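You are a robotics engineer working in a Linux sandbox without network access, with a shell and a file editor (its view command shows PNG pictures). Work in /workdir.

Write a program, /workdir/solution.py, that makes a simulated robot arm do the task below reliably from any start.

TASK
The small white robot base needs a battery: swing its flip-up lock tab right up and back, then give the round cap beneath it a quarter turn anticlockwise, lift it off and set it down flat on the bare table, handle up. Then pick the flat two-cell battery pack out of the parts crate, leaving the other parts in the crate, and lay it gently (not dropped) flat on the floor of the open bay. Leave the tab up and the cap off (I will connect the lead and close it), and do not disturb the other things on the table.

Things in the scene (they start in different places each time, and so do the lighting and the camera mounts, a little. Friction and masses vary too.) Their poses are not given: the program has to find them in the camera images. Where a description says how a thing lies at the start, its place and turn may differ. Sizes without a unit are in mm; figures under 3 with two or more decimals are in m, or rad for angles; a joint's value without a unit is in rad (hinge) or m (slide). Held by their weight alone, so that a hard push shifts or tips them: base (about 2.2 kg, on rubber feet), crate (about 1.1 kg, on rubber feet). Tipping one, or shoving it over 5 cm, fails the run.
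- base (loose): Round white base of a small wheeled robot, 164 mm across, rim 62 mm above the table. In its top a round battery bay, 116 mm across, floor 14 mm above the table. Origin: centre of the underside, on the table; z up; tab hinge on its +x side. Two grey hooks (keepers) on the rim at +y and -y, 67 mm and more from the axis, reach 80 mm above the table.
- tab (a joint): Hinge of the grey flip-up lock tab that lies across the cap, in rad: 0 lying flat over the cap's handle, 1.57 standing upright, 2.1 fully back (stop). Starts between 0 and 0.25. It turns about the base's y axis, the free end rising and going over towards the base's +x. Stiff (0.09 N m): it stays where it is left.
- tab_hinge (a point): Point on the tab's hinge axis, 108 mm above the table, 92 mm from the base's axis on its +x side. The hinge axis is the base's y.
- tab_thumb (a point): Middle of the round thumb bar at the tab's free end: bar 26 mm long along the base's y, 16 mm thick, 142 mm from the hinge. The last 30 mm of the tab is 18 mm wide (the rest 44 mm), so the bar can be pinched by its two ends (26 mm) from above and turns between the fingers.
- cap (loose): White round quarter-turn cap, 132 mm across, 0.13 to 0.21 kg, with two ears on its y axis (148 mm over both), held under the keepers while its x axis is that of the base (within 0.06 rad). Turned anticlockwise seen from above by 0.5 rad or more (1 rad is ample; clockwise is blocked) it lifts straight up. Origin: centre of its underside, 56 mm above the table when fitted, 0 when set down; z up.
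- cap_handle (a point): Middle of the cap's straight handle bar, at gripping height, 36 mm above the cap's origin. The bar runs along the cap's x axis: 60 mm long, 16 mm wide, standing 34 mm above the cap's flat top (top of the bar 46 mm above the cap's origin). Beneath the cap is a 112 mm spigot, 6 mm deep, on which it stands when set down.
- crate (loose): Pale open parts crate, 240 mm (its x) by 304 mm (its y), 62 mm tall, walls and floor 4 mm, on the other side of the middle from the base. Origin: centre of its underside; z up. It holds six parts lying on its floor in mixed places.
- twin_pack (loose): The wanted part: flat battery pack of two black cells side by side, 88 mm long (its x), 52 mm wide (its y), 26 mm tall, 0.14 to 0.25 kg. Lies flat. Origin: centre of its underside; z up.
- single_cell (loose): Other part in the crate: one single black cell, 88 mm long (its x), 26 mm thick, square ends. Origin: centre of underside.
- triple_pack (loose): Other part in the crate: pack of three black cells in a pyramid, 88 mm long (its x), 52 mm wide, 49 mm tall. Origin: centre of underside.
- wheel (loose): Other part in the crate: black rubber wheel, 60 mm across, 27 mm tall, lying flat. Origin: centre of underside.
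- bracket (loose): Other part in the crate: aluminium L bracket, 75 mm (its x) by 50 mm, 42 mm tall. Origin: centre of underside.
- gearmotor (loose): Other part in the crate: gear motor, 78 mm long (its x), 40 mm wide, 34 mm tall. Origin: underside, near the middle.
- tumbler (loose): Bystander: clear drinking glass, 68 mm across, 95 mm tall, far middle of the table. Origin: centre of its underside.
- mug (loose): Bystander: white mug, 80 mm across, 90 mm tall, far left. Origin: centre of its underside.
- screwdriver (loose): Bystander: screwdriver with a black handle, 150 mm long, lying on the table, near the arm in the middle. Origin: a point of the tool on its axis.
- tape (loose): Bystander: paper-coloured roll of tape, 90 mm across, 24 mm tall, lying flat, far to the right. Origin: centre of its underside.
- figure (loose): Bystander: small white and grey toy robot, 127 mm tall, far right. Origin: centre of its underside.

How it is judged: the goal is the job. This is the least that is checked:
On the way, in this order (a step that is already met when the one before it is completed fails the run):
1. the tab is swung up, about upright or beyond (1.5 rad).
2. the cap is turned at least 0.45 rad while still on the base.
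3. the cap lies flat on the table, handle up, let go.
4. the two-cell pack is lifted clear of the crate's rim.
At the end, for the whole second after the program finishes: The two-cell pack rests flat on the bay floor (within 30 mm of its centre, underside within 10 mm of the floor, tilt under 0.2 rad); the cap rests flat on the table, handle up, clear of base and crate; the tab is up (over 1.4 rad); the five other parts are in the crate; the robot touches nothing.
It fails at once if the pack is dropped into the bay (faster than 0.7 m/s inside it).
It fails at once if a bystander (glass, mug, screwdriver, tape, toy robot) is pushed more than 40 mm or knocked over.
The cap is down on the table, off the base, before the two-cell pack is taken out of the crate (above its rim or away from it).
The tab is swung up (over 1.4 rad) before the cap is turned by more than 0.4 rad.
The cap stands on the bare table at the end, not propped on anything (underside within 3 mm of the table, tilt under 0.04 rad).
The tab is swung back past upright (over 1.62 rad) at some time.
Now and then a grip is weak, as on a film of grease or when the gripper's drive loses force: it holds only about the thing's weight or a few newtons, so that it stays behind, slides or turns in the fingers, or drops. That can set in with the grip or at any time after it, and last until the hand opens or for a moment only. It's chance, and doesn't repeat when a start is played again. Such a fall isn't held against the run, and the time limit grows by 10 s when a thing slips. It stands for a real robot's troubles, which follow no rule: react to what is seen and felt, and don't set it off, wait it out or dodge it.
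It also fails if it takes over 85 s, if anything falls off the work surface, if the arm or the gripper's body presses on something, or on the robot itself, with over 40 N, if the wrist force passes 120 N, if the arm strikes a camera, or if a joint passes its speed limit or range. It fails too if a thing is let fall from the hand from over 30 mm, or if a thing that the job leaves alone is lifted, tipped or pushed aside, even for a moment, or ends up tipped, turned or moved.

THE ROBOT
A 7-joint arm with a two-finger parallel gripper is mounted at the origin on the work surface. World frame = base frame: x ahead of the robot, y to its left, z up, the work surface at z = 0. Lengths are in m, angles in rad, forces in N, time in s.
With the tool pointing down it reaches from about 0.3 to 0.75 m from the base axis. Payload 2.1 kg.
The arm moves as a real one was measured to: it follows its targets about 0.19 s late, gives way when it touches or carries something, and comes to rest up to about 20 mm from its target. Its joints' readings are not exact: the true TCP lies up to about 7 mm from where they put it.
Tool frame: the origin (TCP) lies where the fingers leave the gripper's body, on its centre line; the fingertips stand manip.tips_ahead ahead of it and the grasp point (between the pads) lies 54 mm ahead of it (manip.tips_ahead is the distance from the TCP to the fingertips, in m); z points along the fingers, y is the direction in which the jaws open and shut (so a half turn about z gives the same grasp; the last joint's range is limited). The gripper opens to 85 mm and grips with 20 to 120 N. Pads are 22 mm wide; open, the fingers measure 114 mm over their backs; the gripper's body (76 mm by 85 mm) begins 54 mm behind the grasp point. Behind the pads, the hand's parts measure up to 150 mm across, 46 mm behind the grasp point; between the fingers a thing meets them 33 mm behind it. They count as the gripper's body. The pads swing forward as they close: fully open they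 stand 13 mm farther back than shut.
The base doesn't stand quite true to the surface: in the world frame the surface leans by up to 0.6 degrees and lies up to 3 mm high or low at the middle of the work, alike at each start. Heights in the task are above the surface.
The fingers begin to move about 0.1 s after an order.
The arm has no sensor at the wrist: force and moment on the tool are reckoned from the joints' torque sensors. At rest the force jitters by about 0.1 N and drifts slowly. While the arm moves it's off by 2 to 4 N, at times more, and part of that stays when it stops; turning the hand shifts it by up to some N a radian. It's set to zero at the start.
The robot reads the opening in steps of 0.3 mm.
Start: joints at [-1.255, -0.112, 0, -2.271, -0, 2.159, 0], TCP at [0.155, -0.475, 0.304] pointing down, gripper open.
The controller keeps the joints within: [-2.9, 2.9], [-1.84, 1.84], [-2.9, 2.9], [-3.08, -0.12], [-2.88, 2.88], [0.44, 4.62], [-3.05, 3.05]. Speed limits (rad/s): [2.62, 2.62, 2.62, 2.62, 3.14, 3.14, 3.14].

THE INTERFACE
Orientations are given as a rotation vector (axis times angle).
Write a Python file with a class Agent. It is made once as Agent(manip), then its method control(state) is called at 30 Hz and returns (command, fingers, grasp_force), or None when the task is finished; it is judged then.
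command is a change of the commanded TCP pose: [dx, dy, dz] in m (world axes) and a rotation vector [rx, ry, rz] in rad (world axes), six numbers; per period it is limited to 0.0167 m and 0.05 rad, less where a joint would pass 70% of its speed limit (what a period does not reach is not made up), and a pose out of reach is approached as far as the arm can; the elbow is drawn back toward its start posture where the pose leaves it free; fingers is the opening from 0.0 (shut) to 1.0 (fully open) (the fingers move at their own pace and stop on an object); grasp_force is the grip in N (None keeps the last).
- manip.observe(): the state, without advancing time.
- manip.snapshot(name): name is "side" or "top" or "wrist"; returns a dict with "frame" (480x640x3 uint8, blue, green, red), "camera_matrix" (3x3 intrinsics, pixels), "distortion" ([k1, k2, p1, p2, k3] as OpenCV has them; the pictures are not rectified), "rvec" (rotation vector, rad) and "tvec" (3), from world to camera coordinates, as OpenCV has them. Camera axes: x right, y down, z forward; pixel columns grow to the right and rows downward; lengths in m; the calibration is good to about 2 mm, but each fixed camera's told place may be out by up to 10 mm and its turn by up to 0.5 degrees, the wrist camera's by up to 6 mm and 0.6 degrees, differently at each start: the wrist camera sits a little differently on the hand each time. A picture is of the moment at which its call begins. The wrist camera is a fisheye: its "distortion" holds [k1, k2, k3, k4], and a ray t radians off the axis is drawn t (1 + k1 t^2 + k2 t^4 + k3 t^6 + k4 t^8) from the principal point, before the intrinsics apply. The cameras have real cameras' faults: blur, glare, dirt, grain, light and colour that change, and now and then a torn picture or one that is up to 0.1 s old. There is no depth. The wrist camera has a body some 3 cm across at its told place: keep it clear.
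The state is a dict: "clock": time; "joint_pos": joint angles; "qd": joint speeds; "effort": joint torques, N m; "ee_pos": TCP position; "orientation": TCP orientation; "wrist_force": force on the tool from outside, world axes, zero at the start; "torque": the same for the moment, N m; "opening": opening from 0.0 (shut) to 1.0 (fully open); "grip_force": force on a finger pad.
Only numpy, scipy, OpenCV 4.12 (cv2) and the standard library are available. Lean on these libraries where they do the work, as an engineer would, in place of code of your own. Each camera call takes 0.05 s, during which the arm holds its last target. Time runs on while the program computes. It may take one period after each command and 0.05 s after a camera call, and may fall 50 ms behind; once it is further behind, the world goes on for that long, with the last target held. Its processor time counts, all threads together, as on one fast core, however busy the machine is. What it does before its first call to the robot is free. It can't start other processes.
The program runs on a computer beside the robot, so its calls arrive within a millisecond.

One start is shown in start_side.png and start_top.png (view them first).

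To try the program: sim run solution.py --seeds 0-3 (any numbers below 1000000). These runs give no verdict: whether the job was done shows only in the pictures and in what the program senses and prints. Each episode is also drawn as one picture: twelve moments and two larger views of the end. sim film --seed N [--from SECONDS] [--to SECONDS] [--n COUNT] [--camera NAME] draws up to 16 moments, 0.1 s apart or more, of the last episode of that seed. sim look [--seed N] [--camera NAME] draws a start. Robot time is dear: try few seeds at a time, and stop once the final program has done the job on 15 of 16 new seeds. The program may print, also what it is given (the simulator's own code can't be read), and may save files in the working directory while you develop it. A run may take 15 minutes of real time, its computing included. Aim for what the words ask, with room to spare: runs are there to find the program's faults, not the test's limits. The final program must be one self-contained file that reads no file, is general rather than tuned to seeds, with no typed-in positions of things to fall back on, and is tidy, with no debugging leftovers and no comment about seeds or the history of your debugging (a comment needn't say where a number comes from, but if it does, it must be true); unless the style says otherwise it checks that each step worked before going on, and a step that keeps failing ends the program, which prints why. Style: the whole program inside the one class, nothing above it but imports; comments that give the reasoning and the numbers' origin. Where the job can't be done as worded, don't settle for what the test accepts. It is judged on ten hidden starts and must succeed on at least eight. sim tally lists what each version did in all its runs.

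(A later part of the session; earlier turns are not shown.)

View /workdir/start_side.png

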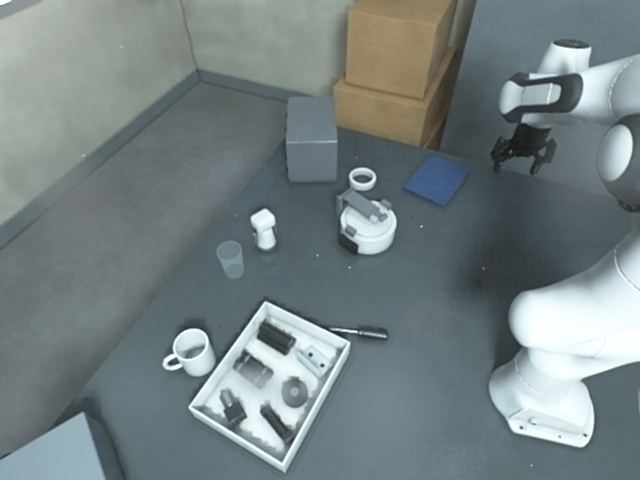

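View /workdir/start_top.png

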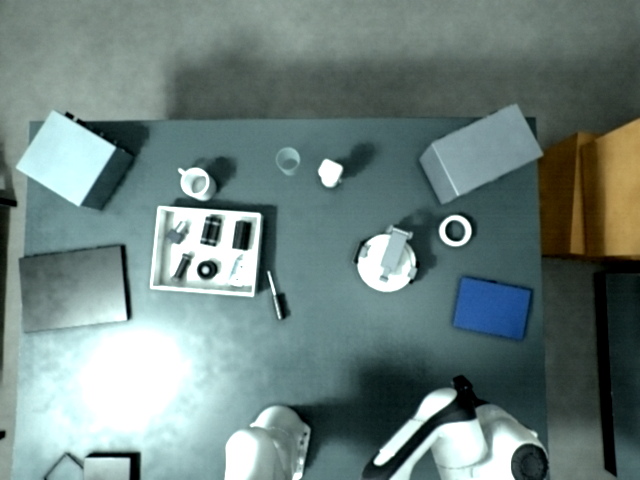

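```bash
cd /workdir; python3 - <<'E' && python3 mk.py p_tune.py && sim run dev.py --seeds 3 | tee out && id=$(grep -o 'id [0-9]*' out | cut -c4-) && python3 show.py $id 2 50 5 | cut -d t -f1
from ed import *
sub("(self.DELAY + 2)","(self.DELAY + 1)")
sub("self.trim, self.integral, self.lead = np.zeros(6), np.zeros(6), np.zeros(7)","self.trim, self.friction, self.bias = np.zeros(6), np.zeros(7), np.zeros(7)")
rep("    def update_trim","    def jacobian",'''    def update_trim(self):
        """Lead the target by what the planned motion costs in friction, damping and inertia.

        Integrals take up the rest. (Proportional feedback makes this arm swing.)
        """
        J = self.jacobian()
        error = self.offset(self.placed(self.trail[0]), self.hand_frame()).clip(-0.006, 0.006)
        speed, acceleration, error = (np.linalg.pinv(J) @ np.c_[self.velocity, self.acceleration, error]).T
        K, D, M = (np.diag(joints) + J.T @ np.diag(tool) @ J
                   for joints, tool in (self.STIFFNESS, self.DAMPING, self.INERTIA))
        # A moving joint's friction is known. A resting joint's is whatever it takes to get it
        # there, and must be forgotten when it moves again, or the hand veers off by 7 mm.
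        moving = (np.abs(speed) / 0.04).clip(0, 0.6)
        self.friction += moving * (self.FF * self.FRICTION * np.sign(speed) - self.friction)
        # In quick moves the model's own error would swamp the integrals.
        moved = (self.trail[-1] - self.trail[0]) * self.RATE / self.DELAY
        if self.trimming and np.linalg.norm(moved[:3]) < 0.15 and np.linalg.norm(moved[3:]) < 0.4:
            self.friction += 3.5 / self.RATE * K @ error
            self.bias += 3 / self.RATE * moving * (K @ error)
        # Unloaded, the arm sags as if under 2.3 N.
        torque = self.friction + self.bias + 2.3 * J[2] + D @ speed + M @ acceleration
        self.trim = J @ np.linalg.solve(K, torque)

''')
save()
E
```

```text
seed 3: ran (23.1 s)
  peaks (forces smoothed over 0.04 s; joint_speed as a share of its limit): {'wrist_N': 1.42, 'joint_speed': 0.46}
  printed:
      3.5 s  0.85
     10.8 s  0.85
     17.3 s  1.0
    id 6862 mount [0. 0. 0. 0. 0. 0.] spot [0. 0.]
seed 3 drawn, picture: /workdir/pics/film_43_3.png
1 run
2.00 [ 0.5  -0.2   0.25  0.    0.    0.  ] [-0.9  2.8  0.4  3.7  0.5  1.3] 
2.17 [ 0.501 -0.203  0.253  0.     0.     0.015] [  0.8   5.1  -2.5   3.5  -1.4 -11.3] 
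2.33 [ 0.506 -0.221  0.268  0.     0.     0.092] [ -1.1  12.8 -12.    3.   -3.7 -53.6] 
2.50 [ 0.514 -0.249  0.292  0.     0.     0.208] [ -2.8  17.5 -16.2   5.   -0.5 -70.3] 
2.67 [ 0.519 -0.267  0.307  0.     0.     0.285] [ -1.4  11.9  -8.6   5.9   0.2 -39. ] 
2.83 [ 0.52 -0.27  0.31  0.    0.    0.3 ] [-0.2  2.5  0.6  4.2 -1.9 -4.2] 
3.00 [ 0.52 -0.27  0.31  0.    0.    0.3 ] [-0.4 -1.3  1.8  3.1 -3.3 -0.9] 
3.17 [ 0.52 -0.27  0.31  0.    0.    0.3 ] [-0.3 -2.9  0.   4.3 -1.3 -1.5] 
3.33 [ 0.52 -0.27  0.31  0.    0.    0.3 ] [ 0.4 -2.  -1.5  4.4  1.5  0.8] 
3.50 [ 0.52  -0.27   0.31   0.     0.     0.299] [ 1.1 -0.1 -1.4  3.1  2.3  5.7] 
3.67 [ 0.526 -0.277  0.302  0.     0.     0.259] [-3.1  6.1  6.   2.3  2.9 41.5] 
3.83 [ 0.54  -0.295  0.28   0.     0.     0.15 ] [-10.2  13.2  18.5   7.4   5.9  78.1] 
4.00 [ 0.554 -0.313  0.258  0.     0.     0.041] [-10.6  11.3  17.8  10.5   4.   65.7] 
4.17 [ 0.56  -0.32   0.25   0.     0.     0.001] [-6.4  3.6  4.3  8.6  1.7 19.8] 
4.33 [ 0.56 -0.32  0.25  0.    0.    0.  ] [-3.   0.7 -2.   6.6  0.5  2. ] 
4.50 [ 0.56 -0.32  0.25  0.    0.    0.  ] [ 1.7  0.3 -0.3  1.6 -4.3  0.9] 
4.67 [ 0.56 -0.32  0.25  0.    0.    0.  ] [ 4.  -0.1  1.  -2.5 -6.8  0.2] 
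4.83 [ 0.56 -0.32  0.25  0.    0.    0.  ] [ 3.6 -1.   1.  -4.1 -5.9 -1. ] 
5.00 [ 0.56 -0.32  0.25  0.    0.    0.  ] [ 3.  -2.1  0.8 -5.2 -4.9 -2.9] 
5.17 [ 0.56 -0.32  0.25  0.    0.    0.  ] [ 2.7 -2.5  0.5 -5.9 -4.1 -3.6] 
5.33 [ 0.56 -0.32  0.25  0.    0.    0.  ] [ 2.8 -2.3  0.7 -6.5 -3.5 -3. ] 
5.50 [ 0.56  -0.32   0.244  0.     0.     0.   ] [ 2.2 -1.4  5.  -5.5 -0.7 -2.2] 
5.67 [ 0.56  -0.32   0.229  0.     0.     0.   ] [-0.  -0.  11.8 -3.2  4.  -1.9] 
5.83 [ 0.56  -0.32   0.211  0.     0.     0.   ] [-0.9  0.3 14.4 -3.6  2.4 -2. ] 
6.00 [ 0.56  -0.32   0.196  0.     0.     0.   ] [-1.   0.2  8.8 -3.5  1.2 -2.2] 
6.17 [ 0.56 -0.32  0.19  0.    0.    0.  ] [-0.7  0.1  0.4 -2.9  1.6 -2.1] 
6.33 [ 0.56 -0.32  0.19  0.    0.    0.  ] [-0.5  0.1 -2.6 -2.7  2.3 -1.9] 
6.50 [ 0.56 -0.32  0.19  0.    0.    0.  ] [-0.4  0.2 -2.6 -3.   2.2 -1.8] 
6.67 [ 0.56 -0.32  0.19  0.    0.    0.  ] [-0.5  0.1 -2.6 -3.1  2.3 -1.8] 
6.83 [ 0.56 -0.32  0.19  0.    0.    0.  ] [-0.5 -0.  -2.6 -3.2  2.3 -2. ] 
7.00 [ 0.56 -0.32  0.19  0.    0.    0.  ] [-0.5 -0.1 -2.6 -3.2  2.3 -2.1] 
7.17 [ 0.56  -0.32   0.191  0.     0.     0.   ] [-0.2 -0.1 -3.  -3.2  1.1 -2.6] 
7.33 [ 0.56  -0.32   0.204  0.     0.     0.   ] [  1.4  -0.9 -12.2  -4.6  -4.6  -4.2] 
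7.50 [ 0.56  -0.32   0.233  0.     0.     0.   ] [  2.4  -1.5 -23.5  -1.6  -4.2  -5.8] 
7.67 [ 0.56 -0.32  0.26  0.    0.    0.  ] [  2.4  -2.1 -19.    1.8  -2.8  -4.2] 
7.83 [ 0.56 -0.32  0.27  0.    0.    0.  ] [ 1.7 -2.1 -3.9  2.9 -2.9 -3.3] 
8.00 [ 0.56 -0.32  0.27  0.    0.    0.  ] [ 1.1 -2.   2.9  2.  -4.  -1.8] 
8.17 [ 0.558 -0.315  0.27   0.     0.     0.003] [ 2.3 -4.9  1.9  2.9 -2.2 -2.7] 
8.33 [ 0.553 -0.301  0.272  0.     0.     0.012] [  4.4 -10.7  -1.7   3.   -0.9  -3.1] 
8.50 [ 0.542 -0.272  0.274  0.     0.     0.031] [  8.1 -19.7  -2.7   0.7  -2.1  -9.7] 
8.67 [ 0.525 -0.228  0.278  0.     0.     0.059] [ 12.4 -30.   -1.   -1.6  -3.3 -17.1] 
8.83 [ 0.503 -0.171  0.283  0.     0.     0.095] [ 16.5 -37.5   0.8  -3.9  -4.1 -21. ] 
9.00 [ 0.478 -0.105  0.288  0.     0.     0.137] [ 19.1 -40.6   1.8  -4.8  -5.6 -22.2] 
9.17 [ 0.452 -0.038  0.294  0.     0.     0.18 ] [ 19.  -39.5   2.1  -3.4  -8.1 -21.5] 
9.33 [0.428 0.025 0.299 0.    0.    0.22 ] [ 17.2 -35.5   1.7  -5.1 -15.  -18.7] 
9.50 [0.408 0.077 0.304 0.    0.    0.254] [ 12.8 -29.7   1.4  -6.1 -13.8 -14.9] 
9.67 [0.393 0.115 0.307 0.    0.    0.278] [  8.3 -22.5   1.3  -6.7 -13.8 -10.2] 
9.83 [0.385 0.138 0.309 0.    0.    0.292] [  4.5 -14.3   1.2  -6.1 -13.3  -5. ] 
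10.00 [0.381 0.148 0.31  0.    0.    0.299] [  1.5  -6.7   0.9  -4.4 -11.9  -1.1] 
10.17 [0.38 0.15 0.31 0.   0.   0.3 ] [ -1.2  -0.6   0.6  -4.2 -10.4   1. ] 
10.33 [0.38 0.15 0.31 0.   0.   0.3 ] [-2.5  2.   1.2  1.  -8.6  0. ] 
10.50 [0.38 0.15 0.31 0.   0.   0.3 ] [-2.7  1.6  2.2  9.3 -6.4 -2.6] 
10.67 [0.38 0.15 0.31 0.   0.   0.3 ] [-2.5  0.6  2.3 15.  -3.5 -4.2] 
10.83 [0.38 0.15 0.31 0.   0.   0.3 ] [-2.3 -0.5  0.7 12.8  1.  -2.9] 
11.00 [0.384 0.145 0.305 0.    0.    0.273] [-5.8  2.7  3.4  6.9  7.1 21.5] 
11.17 [0.397 0.129 0.285 0.    0.    0.175] [-11.4  12.3  14.2  -1.7   5.2  67.9] 
11.33 [0.412 0.11  0.262 0.    0.    0.059] [-11.9  16.2  16.5  -0.    1.5  71.8] 
11.50 [0.42  0.101 0.251 0.    0.    0.004] [-6.5  7.8  5.9  1.9 -0.6 28. ] 
11.67 [0.42 0.1  0.25 0.   0.   0.  ] [-2.9  1.2 -1.7  1.   0.7  1.8] 
11.83 [0.42 0.1  0.25 0.   0.   0.  ] [-2.3 -1.5 -2.6 -2.4  1.8 -0.7] 
12.00 [0.42 0.1  0.25 0.   0.   0.  ] [-1.7 -3.3 -2.4 -3.6  0.9 -2.6] 
12.17 [0.42 0.1  0.25 0.   0.   0.  ] [-0.7 -3.  -1.3 -2.2 -1.6 -2.4] 
12.33 [0.42 0.1  0.25 0.   0.   0.  ] [ 0.2 -0.9  0.2 -0.  -4.7 -0.8] 
12.50 [0.42 0.1  0.25 0.   0.   0.  ] [ 0.5  0.8  1.   1.3 -6.4  0.5] 
12.67 [0.42 0.1  0.25 0.   0.   0.  ] [ 0.5  1.2  0.9  1.6 -5.8  0.9] 
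12.83 [0.42  0.1   0.246 0.    0.    0.   ] [ 0.4  0.5  3.5  0.9 -2.5  0.4] 
13.00 [0.42  0.1   0.233 0.    0.    0.   ] [-0.3 -0.3  9.3 -2.2  4.  -0.5] 
13.17 [0.42  0.1   0.214 0.    0.    0.   ] [-0.6 -0.2 12.5 -3.9  1.8 -0.5] 
13.33 [0.42  0.1   0.198 0.    0.    0.   ] [-1.1  0.1  9.3 -3.2 -1.   0. ] 
13.50 [0.42  0.1   0.191 0.    0.    0.   ] [-1.5 -0.1  2.4 -1.6 -1.4  0.4] 
13.67 [0.42 0.1  0.19 0.   0.   0.  ] [-1.4 -0.3 -1.7 -0.5 -0.1 -0.3] 
13.83 [0.42 0.1  0.19 0.   0.   0.  ] [-1.4 -0.4 -1.8  0.   0.3 -0.6] 
14.00 [0.42 0.1  0.19 0.   0.   0.  ] [-1.5 -0.3 -1.8  0.5  0.3 -0.4] 
14.17 [0.42 0.1  0.19 0.   0.   0.  ] [-1.4 -0.2 -1.8  0.5  0.3  0.2] 
14.33 [0.42 0.1  0.19 0.   0.   0.  ] [-1.4 -0.3 -1.8  0.3  0.2  0.9] 
14.50 [0.42 0.1  0.19 0.   0.   0.  ] [-1.  -0.3 -1.7  0.3 -0.8  0.9] 
14.67 [0.42 0.1  0.2  0.   0.   0.  ] [ 0.9  0.2 -9.1  1.5 -5.3  0.8] 
14.83 [0.42  0.1   0.227 0.    0.    0.   ] [  1.9  -0.3 -21.4   0.9  -4.5  -0.9] 
15.00 [0.42  0.1   0.256 0.    0.    0.   ] [  2.4  -0.8 -20.   -1.2  -1.5  -2.2] 
15.17 [0.42  0.1   0.269 0.    0.    0.   ] [ 2.3 -0.7 -6.7 -2.4  0.  -2. ] 
15.33 [0.42 0.1  0.27 0.   0.   0.  ] [ 1.5 -0.5  1.4 -2.  -0.5 -1.2] 
15.50 [0.424 0.107 0.271 0.    0.    0.008] [-2.3 -5.6  0.7 -1.7 -0.4 -5.8] 
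15.67 [0.437 0.131 0.275 0.    0.    0.037] [ -9.3 -19.3  -2.2  -2.    5.  -21. ] 
15.83 [0.462 0.175 0.282 0.    0.    0.089] [-15.2 -34.1  -4.2  -3.2   9.2 -38.5] 
16.00 [0.493 0.231 0.291 0.    0.    0.157] [-19.4 -41.   -4.    0.7  13.6 -47.2] 
16.17 [0.524 0.286 0.3   0.    0.    0.223] [-20.4 -37.5  -2.7  -2.8  13.9 -39. ] 
16.33 [0.546 0.326 0.306 0.    0.    0.271] [-17.7 -25.7  -1.7  -4.2  11.1 -24.4] 
16.50 [0.558 0.346 0.309 0.    0.    0.295] [-12.1 -12.1  -1.5  -4.    7.2  -9.2] 
16.67 [0.56 0.35 0.31 0.   0.   0.3 ] [-6.4 -1.6 -0.9 -0.8  3.   1. ] 
16.83 [0.56 0.35 0.31 0.   0.   0.3 ] [-1.7  1.9 -0.1  2.3 -0.1  1.4] 
17.00 [0.56 0.35 0.31 0.   0.   0.3 ] [ 2.7  1.8  0.1  1.2 -2.1 -2.5] 
17.17 [0.56 0.35 0.31 0.   0.   0.3 ] [ 4.3  0.9 -0.5 -1.8 -2.9 -4.9] 
17.33 [0.56 0.35 0.31 0.   0.   0.3 ] [ 4.   1.  -0.7 -4.7 -3.2 -4.4] 
17.50 [0.564 0.345 0.305 0.    0.    0.273] [ 0.2  5.5  4.4 -7.4 -3.8 22.8] 
17.67 [0.577 0.329 0.285 0.    0.    0.175] [-8.7 12.9 14.9 -2.5 -2.  70.4] 
17.83 [0.592 0.31  0.262 0.    0.    0.059] [-11.2  12.5  16.3   0.9  -2.2  71. ] 
18.00 [0.6   0.301 0.251 0.    0.    0.004] [-5.2  3.7  5.3  2.  -2.5 26.1] 
18.17 [0.6  0.3  0.25 0.   0.   0.  ] [-0.9 -2.1 -2.8  1.3 -1.1 -0.6] 
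18.33 [0.6  0.3  0.25 0.   0.   0.  ] [-0.9 -2.2 -3.2  1.  -0.6 -2.1] 
18.50 [0.6  0.3  0.25 0.   0.   0.  ] [-0.9 -2.2 -3.1  1.  -0.7 -2.2] 
18.67 [0.6  0.3  0.25 0.   0.   0.  ] [-0.4 -1.8 -2.3  1.8 -2.3 -2.1] 
18.83 [0.6  0.3  0.25 0.   0.   0.  ] [ 0.5 -0.6 -0.5  3.6 -5.9 -0.9] 
19.00 [0.6  0.3  0.25 0.   0.   0.  ] [ 0.9  0.8  0.9  4.9 -8.4  0.4] 
19.17 [0.6  0.3  0.25 0.   0.   0.  ] [ 0.8  1.3  1.2  5.2 -8.9  0.9] 
19.33 [0.6   0.3   0.246 0.    0.    0.   ] [ 0.8  1.3  4.9  4.9 -8.4  0.7] 
19.50 [0.6   0.3   0.233 0.    0.    0.   ] [-1.1  0.4 10.3  0.9 -0.   0.5] 
19.67 [0.6   0.3   0.214 0.    0.    0.   ] [-1.9  0.1 12.3  0.1  2.5  0.3] 
19.83 [0.6   0.3   0.198 0.    0.    0.   ] [-1.6  0.4  8.2  1.1  1.7  0.2] 
20.00 [0.6   0.3   0.191 0.    0.    0.   ] [-1.1  0.3  0.9  0.9  1.  -0.1] 
20.17 [0.6  0.3  0.19 0.   0.   0.  ] [-0.7  0.1 -2.7  0.1  0.9 -0.6] 
20.33 [0.6  0.3  0.19 0.   0.   0.  ] [-0.5 -0.2 -2.7 -0.1  0.5 -1. ] 
20.50 [0.6  0.3  0.19 0.   0.   0.  ] [-0.5 -0.3 -2.7 -0.4  0.4 -1.1] 
20.67 [0.6  0.3  0.19 0.   0.   0.  ] [-0.5 -0.3 -2.7 -0.5  0.3 -1. ] 
20.83 [0.6  0.3  0.19 0.   0.   0.  ] [-0.5 -0.2 -2.6 -0.6  0.3 -0.9] 
21.00 [0.6  0.3  0.19 0.   0.   0.  ] [-0.2  0.  -2.4 -0.2 -0.7 -0.9] 
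21.17 [0.6 0.3 0.2 0.  0.  0. ] [ 1.1  0.6 -9.4  1.5 -4.3 -0.9] 
21.33 [0.6   0.3   0.227 0.    0.    0.   ] [  2.2   1.  -21.5  -0.2  -1.6  -1. ] 
21.50 [0.6   0.3   0.256 0.    0.    0.   ] [  2.7   1.  -20.4  -2.2   0.8  -1.3] 
21.67 [0.6   0.3   0.269 0.    0.    0.   ] [ 2.3  0.7 -5.9 -3.   1.1 -1.6]
```

```bash
cd /workdir; cat > p_wall.py <<'E'
class Agent(Dev):
    def run(s):
        s.survey()
        yield from s.locate_base()
        v=yield from s.look_at(np.r_[s.crate[:2]+(.02,0),.03],0,.35)
        s.locate_crate(v); s.gap=.060
        v=yield from s.look_at(np.r_[s.crate[:2]+(-.1,0),.03],s.crate[5]+1.57,.25)
        s.locate_crate(v)
        T=s.placed(s.crate)
        for d in (32,28,24,21,18,15.5):
            def at(z): return s.pose_of(T@s.frame((-.12-.030-d/1000,-.03,z+s.tips(.06)),(0,0,np.pi/2)),1.57)
            yield from s.glide(at(.07)); yield from s.settle()
            yield from s.glide(at(.058),.04); yield from s.settle()
            ok=yield from s.glide(at(.002),.018,stop=s.pushed(3.5))
            p=s.carry(np.linalg.inv(T)@s.hand_frame(),(0,0,-s.tips(.06)))*1000
            s.say(f'd {d} free {ok} real d {-p[0]-150:.1f} tips below rim {62-p[2]:.1f} F {s.force.round(1)} grip {s.state["grip_force"]:.1f}')
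            s.goal=s.pose_of(s.hand_frame(),1.57)
            yield from s.glide(at(.07))
E
python3 - <<'E' && python3 mk.py p_wall.py && sim run dev.py --seeds 2 | tee out 
from ed import *
sub('''        error = self.offset(self.placed(self.trail[0]), self.hand_frame()).clip(-0.006, 0.006)
''','''        error = self.offset(self.placed(self.trail[0]), self.hand_frame())
        # Being a little late along the way is no error: making up for it ends in an overshoot.
        way = self.trail[-1][:3] - self.trail[0][:3]
        error[:3] -= way * (way @ error[:3]) / (way @ way + 0.0005 ** 2)
        error = error.clip(-0.006, 0.006)
''')
sub("    FF = 0.85\n","")
sub("self.FF * self.FRICTION","0.9 * self.FRICTION")
sub("        self.fittings, self.pack_solids = [], []\n","        self.fittings, self.pack_solids, self.walls = [], [], []\n")
sub("            self.pack_solids += [","""            self.walls += [box((s * 116, s * 120), (-152, 152), (0, 62), 8),
                           box((-120, 120), (s * 148, s * 152), (0, 62), 8)]
            self.pack_solids += [""")
sub("    def fit_pack(self):",'''    def locate_crate(self, view):
        area = [(c - 0.05, c + 0.05) for c in self.crate[:2]]
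        # Only the rim is drawn: it is brighter than what lies on either side of it.
        _, x, y, yaw = self.match([view], 0.062, area, 0.003, 0.195, self.crate[5] + np.arange(-0.15, 0.16, 0.025),
                                  lambda x, y: abs(np.maximum(abs(x) - 118, abs(y) - 150)) < 2.5)[0]
        self.crate, score = self.fit([view], self.free(self.walls), [x, y, 0, 0, 0, yaw], self.STANDING, (8, 5, 3, 2.5))
        self.say(f"crate at {self.crate.round(3)}, fit {score:.2f}")

    def fit_pack(self):''')
save()
E
id=$(grep -o 'id [0-9]*' out | cut -c4-); python3 show.py $id f 2 3
```

View /workdir/d/a.png

```text
seed 2: ran (38.03 s, 0.88 s of it while the program computed)
  peaks (forces smoothed over 0.04 s; joint_speed as a share of its limit): {'wrist_N': 16.36, 'joint_speed': 0.45}
  printed:
      7.4 s  base at [ 0.5    0.27   0.003  0.005 -0.008 -0.433  0.175], fit 0.66
      9.9 s  crate at [ 0.517 -0.217  0.004  0.003  0.009 -0.116], fit 0.68
     12.4 s  crate at [ 0.52  -0.217  0.002 -0.007 -0.004 -0.102], fit 0.51
     18.3 s  d 32 free True real d 33.7 tips below rim 60.5 F [-3.4  1.4  2.6] grip 0.6
     22.0 s  d 28 free False real d 28.2 tips below rim 44.7 F [-2.3  0.4  3.2] grip 3.6
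     25.6 s  d 24 free False real d 24.3 tips below rim 43.0 F [-5.1  2.4  7.2] grip 9.7
     29.2 s  d 21 free False real d 21.2 tips below rim 41.0 F [-4.   1.7  5.8] grip 8.6
     32.7 s  d 18 free False real d 18.4 tips below rim 39.7 F [-4.8  2.8  7.3] grip 10.3
     36.1 s  d 15.5 free False real d 16.0 tips below rim 38.3 F [-6.2  3.6  8. ] grip 10.1
    id 7533 mount [ 0.0019  0.003   0.0021 -0.0081  0.0005  0.0042] spot [0.292 0.226]
seed 2 drawn, picture: /workdir/pics/film_44_2.png
1 run
2 9.7 [ 0.517 -0.217  0.004  0.003  0.009 -0.116] 0.68 
3 12.4 [ 0.52  -0.217  0.002 -0.007 -0.004 -0.102] 0.51
```

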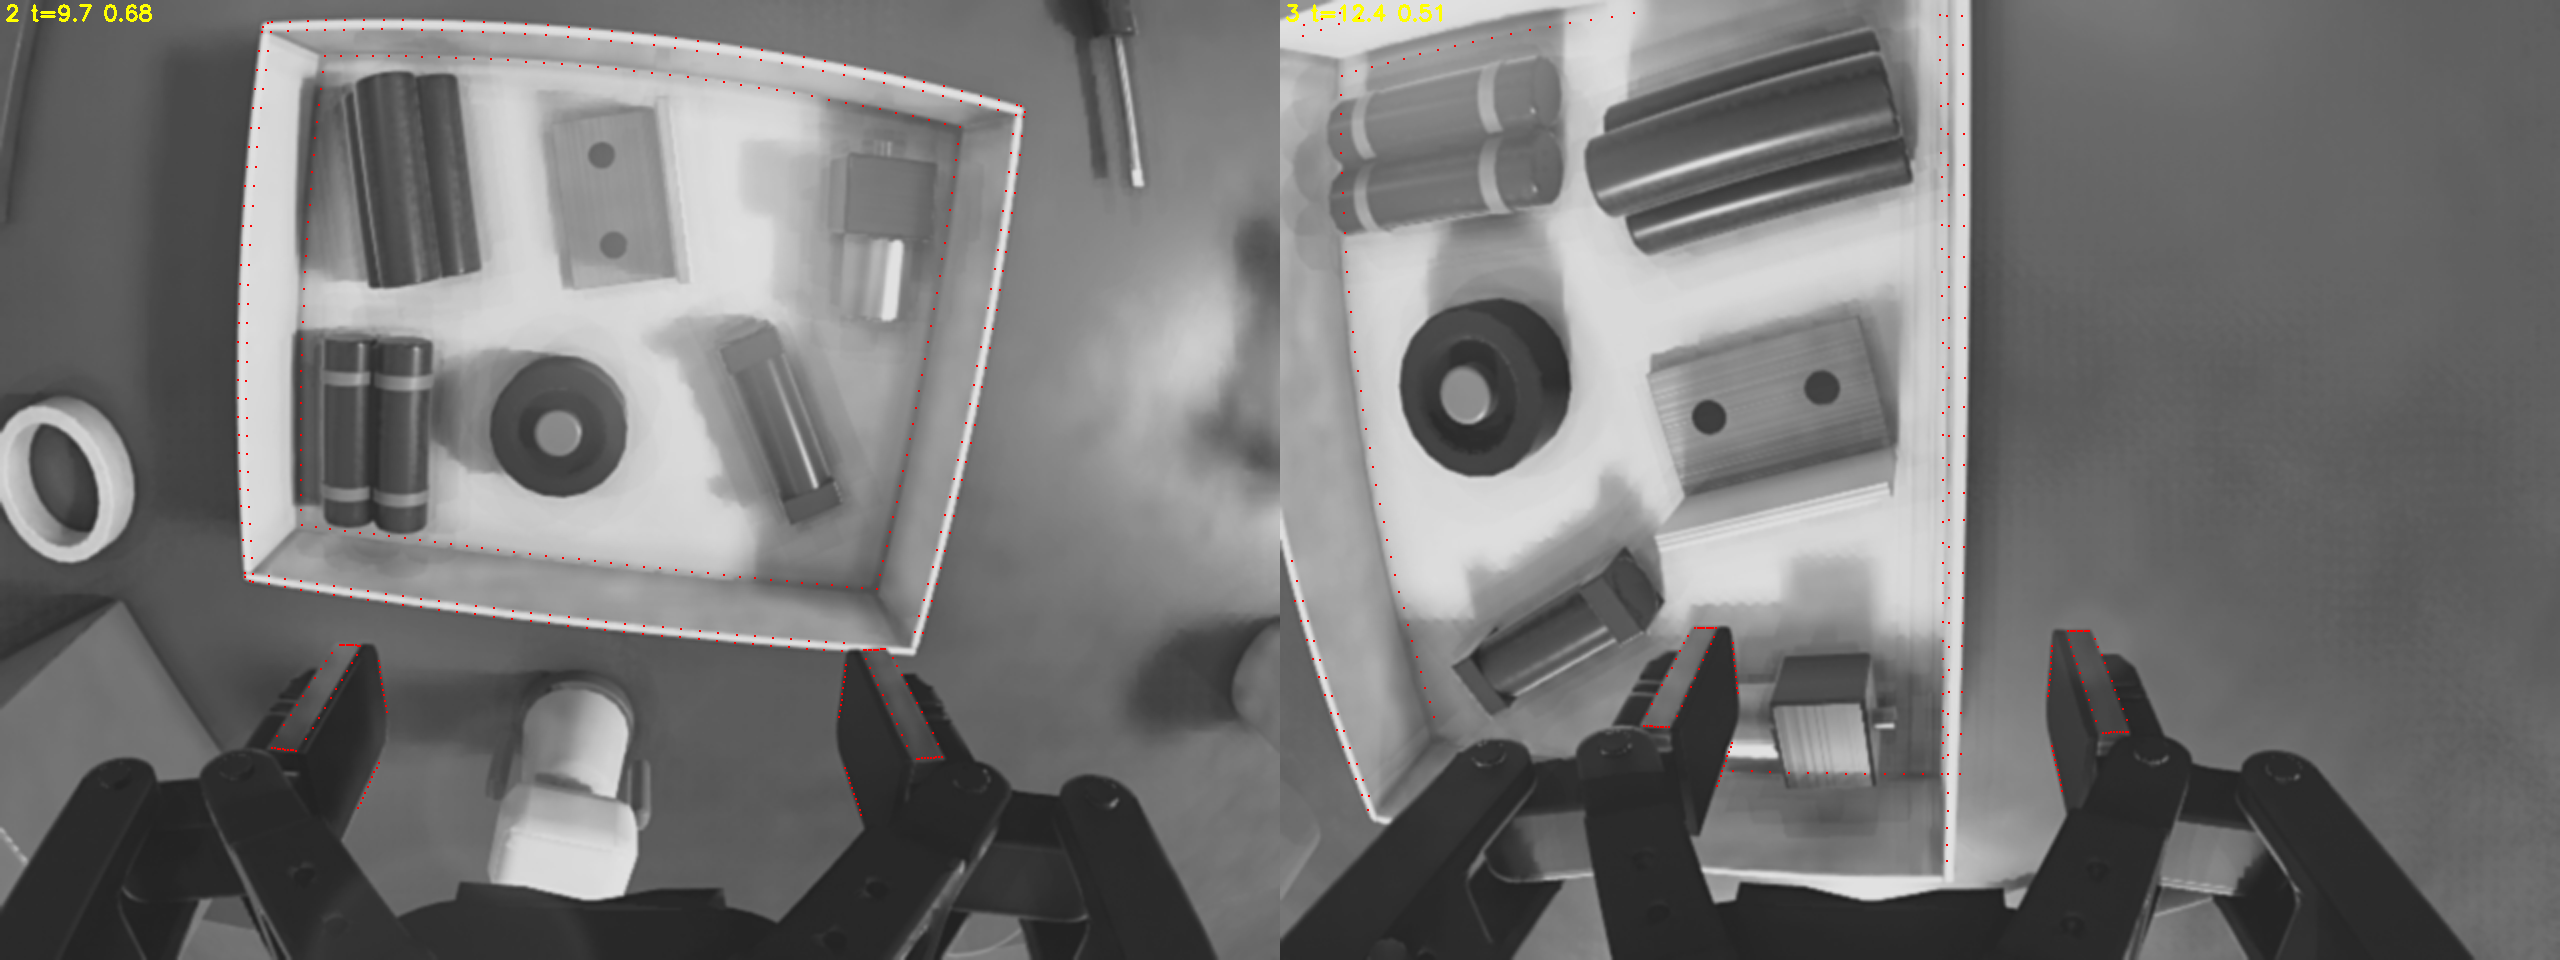

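```bash
cd /workdir; python3 - <<'E' && python3 mk.py && sim run dev.py --seeds 2 | tee out
from ed import *
rep("    def open_tab(self):","    # ---------------------------------------------------------------- moving",'''    def open_tab(self):
        for _ in range(self.TRIES):
            yaw = self.reachable(self.base, self.base[5])
            self.gap = 0.052
            view = yield from self.look_from(self.raised(self.thumb_pose(self.tab_angle, yaw), 0.045))
            if self.views:
                # A third, close view of the untouched base completes the camera's calibration.
                q, _ = self.fit(self.views + [view], self.closed_base, np.r_[self.base, self.tab_angle],
                                self.STANDING + [0.1], (5, 3, 2.5), calibrate=True)
                self.base, self.tab_angle, self.views = q[:6], q[6], []
            if (yield from self.grasp([self.thumb_pose(self.tab_angle, yaw)], 0.026, 22)):
                yield from self.swing_tab(yaw)
            yield from self.release(0.052, 0.04)
            yield from self.check_tab(yaw)
            if self.tab_angle > 1.9:
                return
        raise RuntimeError("the tab will not go back")

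    def swing_tab(self, yaw):
        """Carry the bar along its arc. The arm's give takes up any error in the arc."""
        start, sweep = self.tab_angle, self.TAB_BACK - self.tab_angle
        stuck = self.pushed(16)
        if (yield from self.follow(lambda u: self.thumb_pose(start + u * sweep, yaw), 1 + sweep,
                                   lambda: stuck() or not self.holds(0.026))):
            yield from self.wait(0.25)
        else:
            self.say("the tab is stuck" if stuck() else "the tab slipped")

    def check_tab(self, yaw):
        """Measure the tab's angle, and the base again, which the swing may have shifted."""
        self.gap = self.STROKE
        # From this height the fingertips clear the tab at any angle.
        yield from self.rise_to(0.33)
        view = yield from self.look_from(self.pose_of(self.placed(self.base) @ self.frame((0.07, 0, 0.345)), yaw))
        self.base, _ = self.fit([view], lambda q: self.closed_base(np.r_[q, 0])[:2], self.base, self.STANDING, (12, 6, 3))
        guesses = [np.r_[self.base, angle] for angle in np.arange(0, 2.15, 0.03)]
        guess = self.likeliest(view, lambda q: self.closed_base(q)[2:3], guesses, 2)
        q, score = self.fit([view], self.closed_base, guess, self.STANDING + [0.1], (5, 3, 2.5))
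        self.base, self.tab_angle = q[:6], q[6]
        self.say(f"tab at {q[6]:.2f} rad, fit {score:.2f}")

    def remove_cap(self):
        cap = yield from self.find_cap(self.raised(self.base, self.CAP_SEAT))
        unlocked = self.cap_turn(cap) + np.pi / 2
        for _ in range(self.TRIES):
            left = yield from self.move_cap(cap, unlocked)
            cap = yield from self.find_cap(left)
            # 175 mm from the base's axis the cap's ears clear its wheels.
            if self.off_base(cap) > 0.175 and self.tilt(cap) < 0.05 and abs(cap[2] - self.base[2]) < 0.008:
                return
        raise RuntimeError("cannot get the cap onto the table")

    def cap_turn(self, cap):
        """How far the cap is turned on the base; the handle looks the same after half a turn."""
        return (cap[5] - self.base[5] + 0.3) % np.pi - 0.3

    def find_cap(self, near):
        """Measure the cap where it should be; failing that, search for it around there."""
        self.gap = self.STROKE
        seated = self.off_base(near) < 0.01
        yaw = self.reachable(near, self.base[5]) if seated else self.goal[5]
        view = yield from self.look_at(near[:3] + (0, 0, 0.02), yaw, 0.22)
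        if seated:
            def model(q):
                return self.closed_base(np.r_[q[:6], self.tab_angle], q[6])
            guesses = [np.r_[self.base, turn] for turn in np.arange(-0.14, 3, 0.07)]
            guess = self.likeliest(view, lambda q: model(q)[3:], guesses, 3)
            q, _ = self.fit([view], model, guess, self.STANDING + [0.1], (8, 4, 2.5))
            cap = self.raised(q[:6], self.CAP_SEAT) + (0, 0, 0, 0, 0, q[6])
            _, score = self.fit([view], self.free(self.cap_solids), cap, self.STANDING, (2.5,))
            if score > 0.35:
                self.base = q[:6]
                self.say(f"cap on the base, turned {q[6]:.2f} rad, fit {score:.2f}")
                return cap
        else:
            cap, score = self.fit([view], self.free(self.cap_solids), near, self.FALLEN, (12, 8, 4, 2.5))
            if score > 0.5:
                self.say(f"cap at {cap.round(3)}, fit {score:.2f}")
                return cap
        return (yield from self.search("cap", self.cap_solids, near))

    def move_cap(self, cap, unlocked):
        """Take the cap, turn it if it is in its seat, and set it down. Returns where it was left."""
        seated = self.off_base(cap) < 0.006 and cap[2] - self.base[2] < self.CAP_SEAT + 0.004
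        turn = max(0, unlocked - self.cap_turn(cap)) * seated
        # The fingertips stop 9 mm above the cap's flat top.
        hold = 0.021 + self.tips(0.016)
        pose = self.raised(np.r_[cap[:5], self.reachable(cap, cap[5], turn)], hold)
        self.gap = 0.048
        yield from self.glide(self.raised(pose, 0.035))
        held = yield from self.grasp([pose], 0.016, 60)
        if held and turn > 0.05:
            yield from self.glide(pose + (0, 0, 0, 0, 0, turn), stop=lambda: not self.holds(0.016))
            yield from self.wait(0.15)
            # Still shut to 16 mm, the jaws are square to the handle: the cap has turned with them.
            turned = self.hand_pose()[5] - pose[5]
            held = self.holds(0.016) and turned > turn - 0.3
            self.say(f"turned the cap by {turned:.2f} rad" if held else "the cap did not turn")
        if held:
            # Its underside passes 25 mm over the keepers, enough even if it slides in the fingers.
            lifted = self.goal + (0, 0, max(0.105 - cap[2], 0.03 + 0.06 * self.tilt(cap)), 0, 0, 0)
            yaw = self.goal[5] - np.clip(self.goal[5], -0.7, 0.7)
            down = np.r_[self.spot, self.base[2] + hold, 0, 0, yaw]
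            held = yield from self.transport([lifted, np.r_[self.spot, lifted[2], 0, 0, yaw]], 0.016)
            if held:
                yield from self.set_down(down, 0.016)
        left = self.raised(self.hand_pose(), -hold)
        left[2] = self.base[2] + self.CAP_SEAT * (self.off_base(left) < 0.08)
        yield from self.release(0.048, 0.04)
        return left

    def fit_pack(self):
        pack = yield from self.survey_crate()
        for _ in range(self.TRIES):
            left = yield from self.move_pack(pack)
            pack = yield from self.find_pack(left)
            height = pack[2] - self.base[2] - self.BAY_FLOOR
            if self.off_base(pack) < 0.025 and abs(height) < 0.008 and self.tilt(pack) < 0.15:
                return
        raise RuntimeError("cannot get the pack into the bay")

    def survey_crate(self):
        """Fit the crate and pick out the two-cell pack in it."""
        self.gap = self.STROKE
        # Glare on the cells can hide the bands; it moves with the camera.
        for shift in ((0.02, 0), (0.05, 0.06), (0.05, -0.06), (-0.02, 0)):
            view = yield from self.look_at(np.r_[self.crate[:2] + shift, 0.03], 0, 0.35)
            area = [(c - 0.05, c + 0.05) for c in self.crate[:2]]
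            turns = self.crate[5] + np.arange(-0.15, 0.16, 0.025)
            table = self.base[2]
            _, x, y, yaw = self.match([view], table + 0.062, area, 0.003, 0.195, turns, self.rim_sketch)[0]
            crate, score = self.fit([view], self.free(self.walls), [x, y, table, 0, 0, yaw], self.STANDING, (5, 3, 2.5))
            if score < 0.35:
                continue
            self.crate = crate
            area = [(c - 0.15, c + 0.15) for c in crate[:2]]
            floor = crate[2] + 0.004
            places = self.match([view], floor + 0.024, area, 0.002, 0.055, np.arange(-1.6, 1.55, 0.13), self.pack_sketch, 3)
            guesses = [[x, y, floor, 0, 0, yaw] for _, x, y, yaw in places]
            pack, pack_score = self.best_fit(view, self.pack_solids, guesses, self.STANDING)
            self.say(f"crate at {crate.round(3)}, fit {score:.2f}; pack at {pack.round(3)}, fit {pack_score:.2f}")
            if pack_score > 0.4:
                return pack
        raise RuntimeError("cannot make out the two-cell pack in the crate")

    def find_pack(self, near):
        """Measure the pack where it should be; failing that, search for it around there."""
        self.gap = self.STROKE
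        view = yield from self.look_at(near[:3] + (0, 0, 0.02), self.goal[5], 0.22)
        pack, score = self.measure_pack(view, near)
        if score > 0.42:
            return pack
        return (yield from self.search("pack", self.pack_solids, near))

    def measure_pack(self, view, near):
        """Refine the pack's pose in a close picture."""
        # A fit that starts a band's width off would stay there, so the start is searched for.
        guesses = [near + (x, y, 0, 0, 0, 0) for x in np.arange(-8, 9, 2) / 1000 for y in np.arange(-8, 9, 2) / 1000]
        guess = self.likeliest(view, self.free(self.pack_solids), guesses, 2)
        # One picture tells a small tilt poorly: the pack is taken as level unless that fits clearly worse.
        level, level_score = self.best_fit(view, self.pack_solids, [guess * (1, 1, 1, 0, 0, 1)], self.STANDING)
        tilted, tilted_score = self.best_fit(view, self.pack_solids, [guess], self.FALLEN)
        pack, score = (tilted, tilted_score) if tilted_score > level_score + 0.06 else (level, level_score)
        self.say(f"pack at {pack.round(3)}, fit {score:.2f}")
        return pack, score

    def move_pack(self, pack):
        """Take the pack and lay it in the bay. Returns where it was left."""
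        # The fingertips stop 7 mm above its underside, 6 mm below the widest part of the cells.
        hold = 0.007 + self.tips(0.052)
        pack = np.r_[pack[:5], self.reachable(pack, pack[5])]
        self.gap = self.PACK_GAP
        view = yield from self.look_from(self.raised(pack, hold + 0.075))
        seen, score = self.measure_pack(view, pack)
        if score > 0.35:
            pack = seen
        held = yield from self.grasp(self.way_to_pack(pack, hold), 0.052, 60)
        if held:
            # Turned 45 degrees to the base, the knuckles pass beside the keepers.
            turns = self.base[5] + np.pi / 4 * np.array([-3, -1, 1, 3])
            yaw = turns[np.abs(turns - self.goal[5]).argmin()]
            # The pack's underside passes 25 mm over the keepers.
            lifted = self.goal + (0, 0, max(0.105 - pack[2], 0.03 + 0.04 * self.tilt(pack)), 0, 0, 0)
            bay = np.r_[self.base[:2], lifted[2], 0, 0, yaw]
            held = yield from self.transport([lifted, bay], 0.052, self.detour(lifted))
            if held:
                yield from self.lay_pack(hold)
        left = self.raised(self.hand_pose(), -hold) * (1, 1, 0, 0, 0, 1)
        left[2] = self.base[2] + self.BAY_FLOOR * (self.off_base(left) < 0.06)
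        yield from self.release(self.PACK_GAP, 0.07)
        return left

    def way_to_pack(self, pack, hold):
        """The hand's poses from just above the pack to the grasp.

        Felt out on a crate wall: the knuckles stand 32 mm outside the pads and meet the rim with the
        fingertips 38 to 45 mm below it, too soon for a grasp. So next to a wall the hand goes in
        leaning, and its outer finger first slides the pack inward until the knuckle is inside the rim.
        """
        pose = self.raised(pack, hold)
        T = np.linalg.inv(self.placed(self.crate)) @ self.placed(pack)
        place, inside = T[:2, 3], np.array([0.116, 0.148])
        reach = (self.PACK_GAP / 2 + 0.034) * np.abs(T[:2, 1]) + 0.013 * np.abs(T[:2, 0])
        lacking = reach - (inside - np.abs(place))
        wall = lacking.argmax()
        if (np.abs(place) > inside).any() or T[2, 3] > 0.012 or lacking[wall] <= 0:
            return [self.raised(pose, 0.025), pose]
        outward = np.sign(place[wall])
        shift = -outward * lacking[wall] * self.placed(self.crate)[:3, wall]
        moved = pose + np.r_[shift, 0, 0, 0]
        # Leaning 0.2 rad, the outer fingertip is 17 mm and the inner one 4 mm above the floor.
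        lean = 0.2 * outward * np.sign(T[wall, 1])
        leaning = self.pose_of(self.placed(pack) @ self.frame((0, 0, 0.013), (lean, 0, 0))
                               @ self.frame((0, 0, self.tips(self.PACK_GAP) - 0.0015)), pack[5])
        self.say(f"sliding the pack {lacking[wall] * 1000:.0f} mm away from the wall")
        return [self.raised(leaning, 0.025), leaning, self.raised(moved, 0.007), moved]

    def detour(self, start):
        """How far to bow the way to the bay toward the base's -x, around the hinge and the raised tab."""
        T = self.placed(self.base)
        return -T[:3, 0] * np.clip(0.5 * (start[:3] - self.base[:3]) @ T[:3, 0], 0, 0.1)

    def lay_pack(self, hold):
        """The pack's corners clear the bay by only 7 mm, so both are measured in one picture."""
        view = yield from self.look_from(self.goal)
        hand = self.hand_frame()
        def model(q):
            return [(hand @ self.placed(q), self.pack_solids)]
        # Between the pads the pack can only have slid or pitched.
        guesses = [[x, 0, -hold, 0, pitch, 0] for x in np.arange(-9, 10, 3) / 1000 for pitch in np.arange(-0.6, 0.61, 0.1)]
        guess = self.likeliest(view, model, guesses, 3)
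        in_hand, score = self.fit([view], model, guess, [0.01, 0.001, 0.005, 0.005, 0.1, 0.01], (8, 5, 2.5))
        if score < 0.25:
            in_hand = np.array([0, 0, -hold, 0, 0, 0])
        base, bay_score = self.fit([view], self.open_base, self.base, self.STANDING, (12, 8, 4, 2.5), screens=model(in_hand))
        if bay_score > 0.35:
            self.base = base
        self.say(f"pack in the hand at {in_hand.round(3)}, fit {score:.2f}; bay fit {bay_score:.2f}")
        # The hand undoes the pitch as far as the bay leaves it room to.
        in_hand[4] = np.clip(in_hand[4], -0.3, 0.3)
        floor = self.placed(np.r_[self.base[:5], self.goal[5]]) @ self.frame((0, 0, self.BAY_FLOOR))
        pose = self.pose_of(floor @ np.linalg.inv(self.placed(in_hand)), self.goal[5])
        # Line up 10 mm above the rim.
        yield from self.glide(pose + (0, 0, 0.058, 0, 0, 0), 0.06)
        yield from self.settle(0.002)
        yield from self.set_down(pose, 0.052)

    def search(self, name, solids, near):
        """Look for a thing that has slipped: it may lie anywhere near, on something, and tilted."""
        self.say(f"searching for the {name}")
        tilts = [(0, 0)] + [(t * np.cos(a), t * np.sin(a)) for t in (0.3, 0.6) for a in np.arange(8) * np.pi / 4]
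        for shift in ((0, 0), (0.03, 0.08), (0.03, -0.08), (-0.08, 0)):
            # From this height the fingertips clear the raised tab.
            yield from self.rise_to(0.32)
            view = yield from self.look_at(np.r_[near[:2] + shift, 0.03], np.clip(self.goal[5], -0.8, 0.8), 0.36)
            poses = [np.r_[near[:2] + shift, z, tilt, yaw]
                     for z in (0.01, 0.05) for tilt in tilts for yaw in np.arange(-1.57, 1.5, 0.2)]
            pose, score = self.best_fit(view, solids, self.detect(view, solids, poses), self.FALLEN)
            if score > 0.4:
                # A second, nearer picture from another side confirms it and fixes its height and tilt.
                aim = self.carry(self.placed(pose), (0, 0, 0.02))
                close = yield from self.look_at(aim, self.reachable(pose, pose[5]), 0.22)
                pose, score = self.fit([view, close], self.free(solids), pose, self.FALLEN, (14, 8, 4, 2.5))
                self.say(f"{name} at {pose.round(3)}, fit {score:.2f}")
                if score > 0.4:
                    return pose
        raise RuntimeError(f"cannot find the {name}")

''')
rep("    def holds(self","    # ---------------------------------------------------------------- geometry",'''    def rise_to(self, height):
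        if self.goal[2] < height:
            yield from self.glide(np.r_[self.goal[:2], height, self.goal[3:]])

    def holds(self, width):
        # Squeezed, the soft pads make the opening read about 1 mm small.
        return abs(self.state["opening"] * self.STROKE + 0.001 - width) < 0.0035

    def pushed(self, limit):
        """A test for the force on the hand having changed by this much from now."""
        before = self.force.copy()
        return lambda: np.linalg.norm(self.force - before) > limit

    def grasp(self, way, width, grip):
        """Go in along these poses, shut the fingers, and tell whether they stopped on a thing of this width."""
        blocked = self.pushed(8)
        for i, pose in enumerate(way):
            free = yield from self.glide(pose, 0.06, stop=blocked)
            if free and i in (0, len(way) - 1):
                free = yield from self.settle(0.002, blocked)
            if not free:
                self.say("the hand met something on the way in")
                return False
        # While the thing is not yet free, the integrals would only fight it.
        self.trimming = False
        self.gap, self.grip = 0, grip
        yield from self.fingers_at_rest()
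        if not self.holds(width):
            self.say(f"the fingers shut to {self.state['opening'] * 85:.1f} mm, not {width * 1000:.0f}")
        return self.holds(width)

    def fingers_at_rest(self):
        # They begin to move 0.1 s after the order.
        yield from self.wait(0.2)
        for _ in range(12):
            before = self.state["opening"]
            yield from self.wait(0.1)
            if abs(self.state["opening"] - before) < 0.005:
                return

    def release(self, gap, rise):
        """Open the fingers where the hand really is, and back away along them."""
        self.trimming = False
        self.goal, self.gap = self.hand_pose(), gap
        yield from self.fingers_at_rest()
        self.trimming = True
        yield from self.glide(self.raised(self.goal, rise))

    def transport(self, route, width, bow=(0, 0, 0)):
        """Lift a thing to the first pose and carry it to the second. False if it is lost or stuck."""
        # 14 N is well under the weight of the base, should the cap have caught on it.
        stuck = self.pushed(14)
        def stop():
            return stuck() or not self.holds(width)
        if (yield from self.glide(route[0], 0.1, stop=stop)):
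            self.trimming = True
            if (yield from self.glide(route[1], 0.2, stop=stop, bow=bow)):
                return True
        self.say("the load is stuck" if stuck() else "the load slipped")
        return False

    def set_down(self, pose, width):
        """Lower a thing until it is felt to stand."""
        before = self.force[2]
        def stop():
            return self.force[2] - before > 6 or not self.holds(width)
        # Briskly to just above where it should stand, then creeping.
        for height, speed in ((0.006, 0.07), (-0.014, 0.02), (-0.03, 0.02)):
            if not (yield from self.glide(pose + (0, 0, height, 0, 0, 0), speed, stop=stop)):
                break
            self.trimming = False
        self.say(f"set down {(1000 * (self.hand_pose() - pose)[:3]).round(1)} mm from the plan")

''')
sub("def glide(self, goal, speed=0.22, spin=0.7, stop=lambda: False):\n        \"\"\"Move in a straight line; speed and spin are the means, half of the peaks.\"\"\"",
    "def glide(self, goal, speed=0.22, stop=lambda: False, bow=(0, 0, 0)):\n        \"\"\"Move in a line, bowed out at its middle by bow. The speed is the mean, half of the peak.\"\"\"")
rep("        # The roots keep the acceleration","    def settle",'''        # The last joint also has to undo the arm's own swing about its base.
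        wrist = abs(way[5] - np.arctan2(goal[1], goal[0]) + np.arctan2(start[1], start[0]))
        # The roots keep the acceleration under 0.9 m/s2 and 4 rad/s2, or the arm would swing.
        seconds = max(length / speed, angle / 0.7, wrist / 0.9, np.sqrt(7 * length), np.sqrt(1.6 * angle))
        bow = np.r_[bow, 0, 0, 0]
        return (yield from self.follow(lambda u: start + u * way + 4 * u * (1 - u) * bow, seconds, stop))

''')
sub("def settle(self, within=0.0015,","def settle(self, within,")
sub("    TAB_BACK = 2.06         # just short of the stop at 2.1\n","    TAB_BACK = 2.1\n")
sub("    BAY_FLOOR = 0.014\n","    BAY_FLOOR = 0.014\n    PACK_GAP = 0.059        # the opening around the 52 mm pack: there is little room beside it\n")
rep("    def in_base","    @staticmethod\n    def tilt",'''    def off_base(self, pose):
        return np.hypot(*(pose[:2] - self.base[:2]))

''')
sub("    def tips(self",'''    def hand_pose(self):
        return self.pose_of(self.hand_frame(), self.goal[5])

    def tips(self''')
sub("(-152, 152), (0, 62), 8)","(-152, 152), (4, 62), 8)");sub("s * 152), (0, 62), 8)","s * 152), (4, 62), 8)")
rep("    @staticmethod\n    def cap_sketch","    @staticmethod\n    def pack_sketch",'''    @staticmethod
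    def crate_sketch(x, y):
        return (abs(x) < 120) & (abs(y) < 152)

    @staticmethod
    def rim_sketch(x, y):
        return abs(np.maximum(abs(x) - 118, abs(y) - 150)) < 2.5

''')
sub('''np.arange(-1.6, 1.6, 0.1),
                                  lambda x, y: (abs(x) < 120) & (abs(y) < 152))[0]''','''np.arange(-1.6, 1.6, 0.1), self.crate_sketch)[0]''')
rep("    def agreement","        def measure(",'''    @staticmethod
    def grain(view, blur):
        """Which way the picture's edges run. Doubling the angle makes both signs count, and clutter cancel."""
        gy, gx = np.gradient(view["grey"])
        field = np.dstack([gx * gx - gy * gy, 2 * gx * gy]) / (gx * gx + gy * gy + 9)[..., None]
        return cv2.GaussianBlur(field, (0, 0), blur)

    @staticmethod
    def doubled(normal):
        nx, ny = normal.T
        return np.c_[nx * nx - ny * ny, 2 * nx * ny]

    def agreement(self, view, blur):
        """A measure of how well edge points run along the picture's edges, within about blur pixels."""
        field = self.grain(view, blur)
''')
rep("            nx, ny = normal.T\n            along","        return measure",'''            if not len(uv):
                return 0
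            return (self.sample(field, uv[None])[0] * self.doubled(normal)).sum() / (len(uv) + 30)
''')
sub("    def rough_mount",'''    def detect(self, view, solids, poses, count=12):
        """Slide the outline of each pose over the picture; returns the best, moved to where they matched."""
        cell = 3
        field = np.ascontiguousarray(self.grain(view, 2.5)[:420:cell, 80:560:cell])
        C, bare = self.camera(view), dict(view, hand=[])
        found = []
        for pose in poses:
            _, _, uv, normal = self.edges(bare, self.free(solids)(pose))
            corner = uv.min(0)
            i, j = np.round((uv - corner) / cell).astype(int).T
            template = np.zeros((j.max() + 1, i.max() + 1, 2), np.float32)
            np.add.at(template, (j, i), self.doubled(normal) / len(uv))
            _, score, _, place = cv2.minMaxLoc(cv2.matchTemplate(field, template, cv2.TM_CCORR))
            found.append((score, pose, uv.mean(0), np.multiply(place, cell) + (80, 0) - corner))
        best = []
        for _, pose, middle, shift in sorted(found, key=lambda f: -f[0])[:count]:
            # In a fisheye picture a shift is nearly a turn about the camera.
            rays = cv2.fisheye.undistortPoints(np.array([[middle + shift, middle]]), view["K"], view["D"])[0]
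            turn = Rotation.align_vectors([*rays[0], 1], [*rays[1], 1])[0].as_rotvec()
            best.append(self.pose_of(np.linalg.inv(C) @ self.frame(rotvec=turn) @ C @ self.placed(pose), 0))
        return best

    def best_fit(self, view, solids, guesses, spread):
        """The best of the fits from these guesses. A pack without its bands counts for nothing."""
        fits = [self.fit([view], self.free(solids), guess, spread, (6, 4, 2.5)) for guess in guesses]
        if solids is self.pack_solids:
            fits = [(pose, score * self.banded(view, self.placed(pose))) for pose, score in fits]
        return max(fits, key=lambda fit: fit[1])

    def rough_mount''')
sub('''                    pairs.append((view, parts, part, local, uv + shift[:, None] * normal, normal * clear[:, None]))
''','''                    # Views of a thing also differ by the joints' errors, so the pads count for more.
                    weight = clear[:, None] * (0.5 if thing else 1.5)
                    pairs.append((view, parts, part, local, uv + shift[:, None] * normal, normal, weight[:, 0]))
'''.replace("clear[:, None] * (0.5","clear * (0.5").replace("weight[:, 0]","weight"))
rep("                errors = []\n","            q = centre + spread * least",'''                errors = []
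                for view, parts, part, local, target, normal, weight in pairs:
                    C = self.camera(view, q[n:] if calibrate else None)
                    T = np.array([C @ T for T, _ in parts(q[:n])])[part]
                    p = np.einsum("nij,nj->ni", T[:, :3, :3], local) + T[:, :3, 3]
                    e = ((self.pixels(view, p) - target) * normal).sum(1)
                    # Far-off edges are shadows or other things: their pull is faded out.
                    errors.append(weight * e / (1 + (3 * e / reach) ** 2) ** 0.35)
                return np.concatenate(errors + [x])
''')
sub("            self.last_view = view\n","")
sub("(12, 8, 5, 3, 2.5), True)","(12, 8, 5, 3, 2.5), calibrate=True)")
save()
E
```

```text
seed 2: ran (53.18 s, 2.06 s of it while the program computed)
  peaks (forces smoothed over 0.04 s; joint_speed as a share of its limit): {'wrist_N': 8.49, 'joint_speed': 0.44}
  printed:
      7.9 s  base at [ 0.5    0.269  0.003  0.001 -0.008 -0.432  0.182], fit 0.66
     18.7 s  tab at 2.05 rad, fit 0.61
     20.0 s  cap on the base, turned 0.03 rad, fit 0.65
     25.3 s  turned the cap by 1.57 rad
     28.9 s  set down [ 0.2 -0.5 -1.1] mm from the plan
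     30.9 s  cap at [0.293 0.226 0.005 0.006 0.003 0.471], fit 0.73
     34.4 s  crate at [ 0.518 -0.217  0.004  0.002  0.004 -0.114], fit 0.74; pack at [ 0.565 -0.326  0.004  0.001 -0.001 -0.096], fit 0.63
     36.3 s  pack at [ 0.568 -0.326  0.005  0.     0.001 -0.099], fit 0.52
     36.3 s  sliding the pack 19 mm away from the wall
     46.3 s  pack in the hand at [ 0.001 -0.    -0.073 -0.    -0.01   0.005], fit 0.37; bay fit 0.68
     49.7 s  set down [-0.5 -0.5  1.1] mm from the plan
     51.7 s  pack at [ 0.502  0.26   0.021 -0.     0.001  0.348], fit 0.50
     51.7 s  done: tab up, cap on the table, pack in the bay
    id 8996 mount [ 0.002   0.0032  0.002  -0.0061  0.0003  0.0068] spot [0.292 0.226]
seed 2 drawn, picture: /workdir/pics/film_45_2.png
1 run
```

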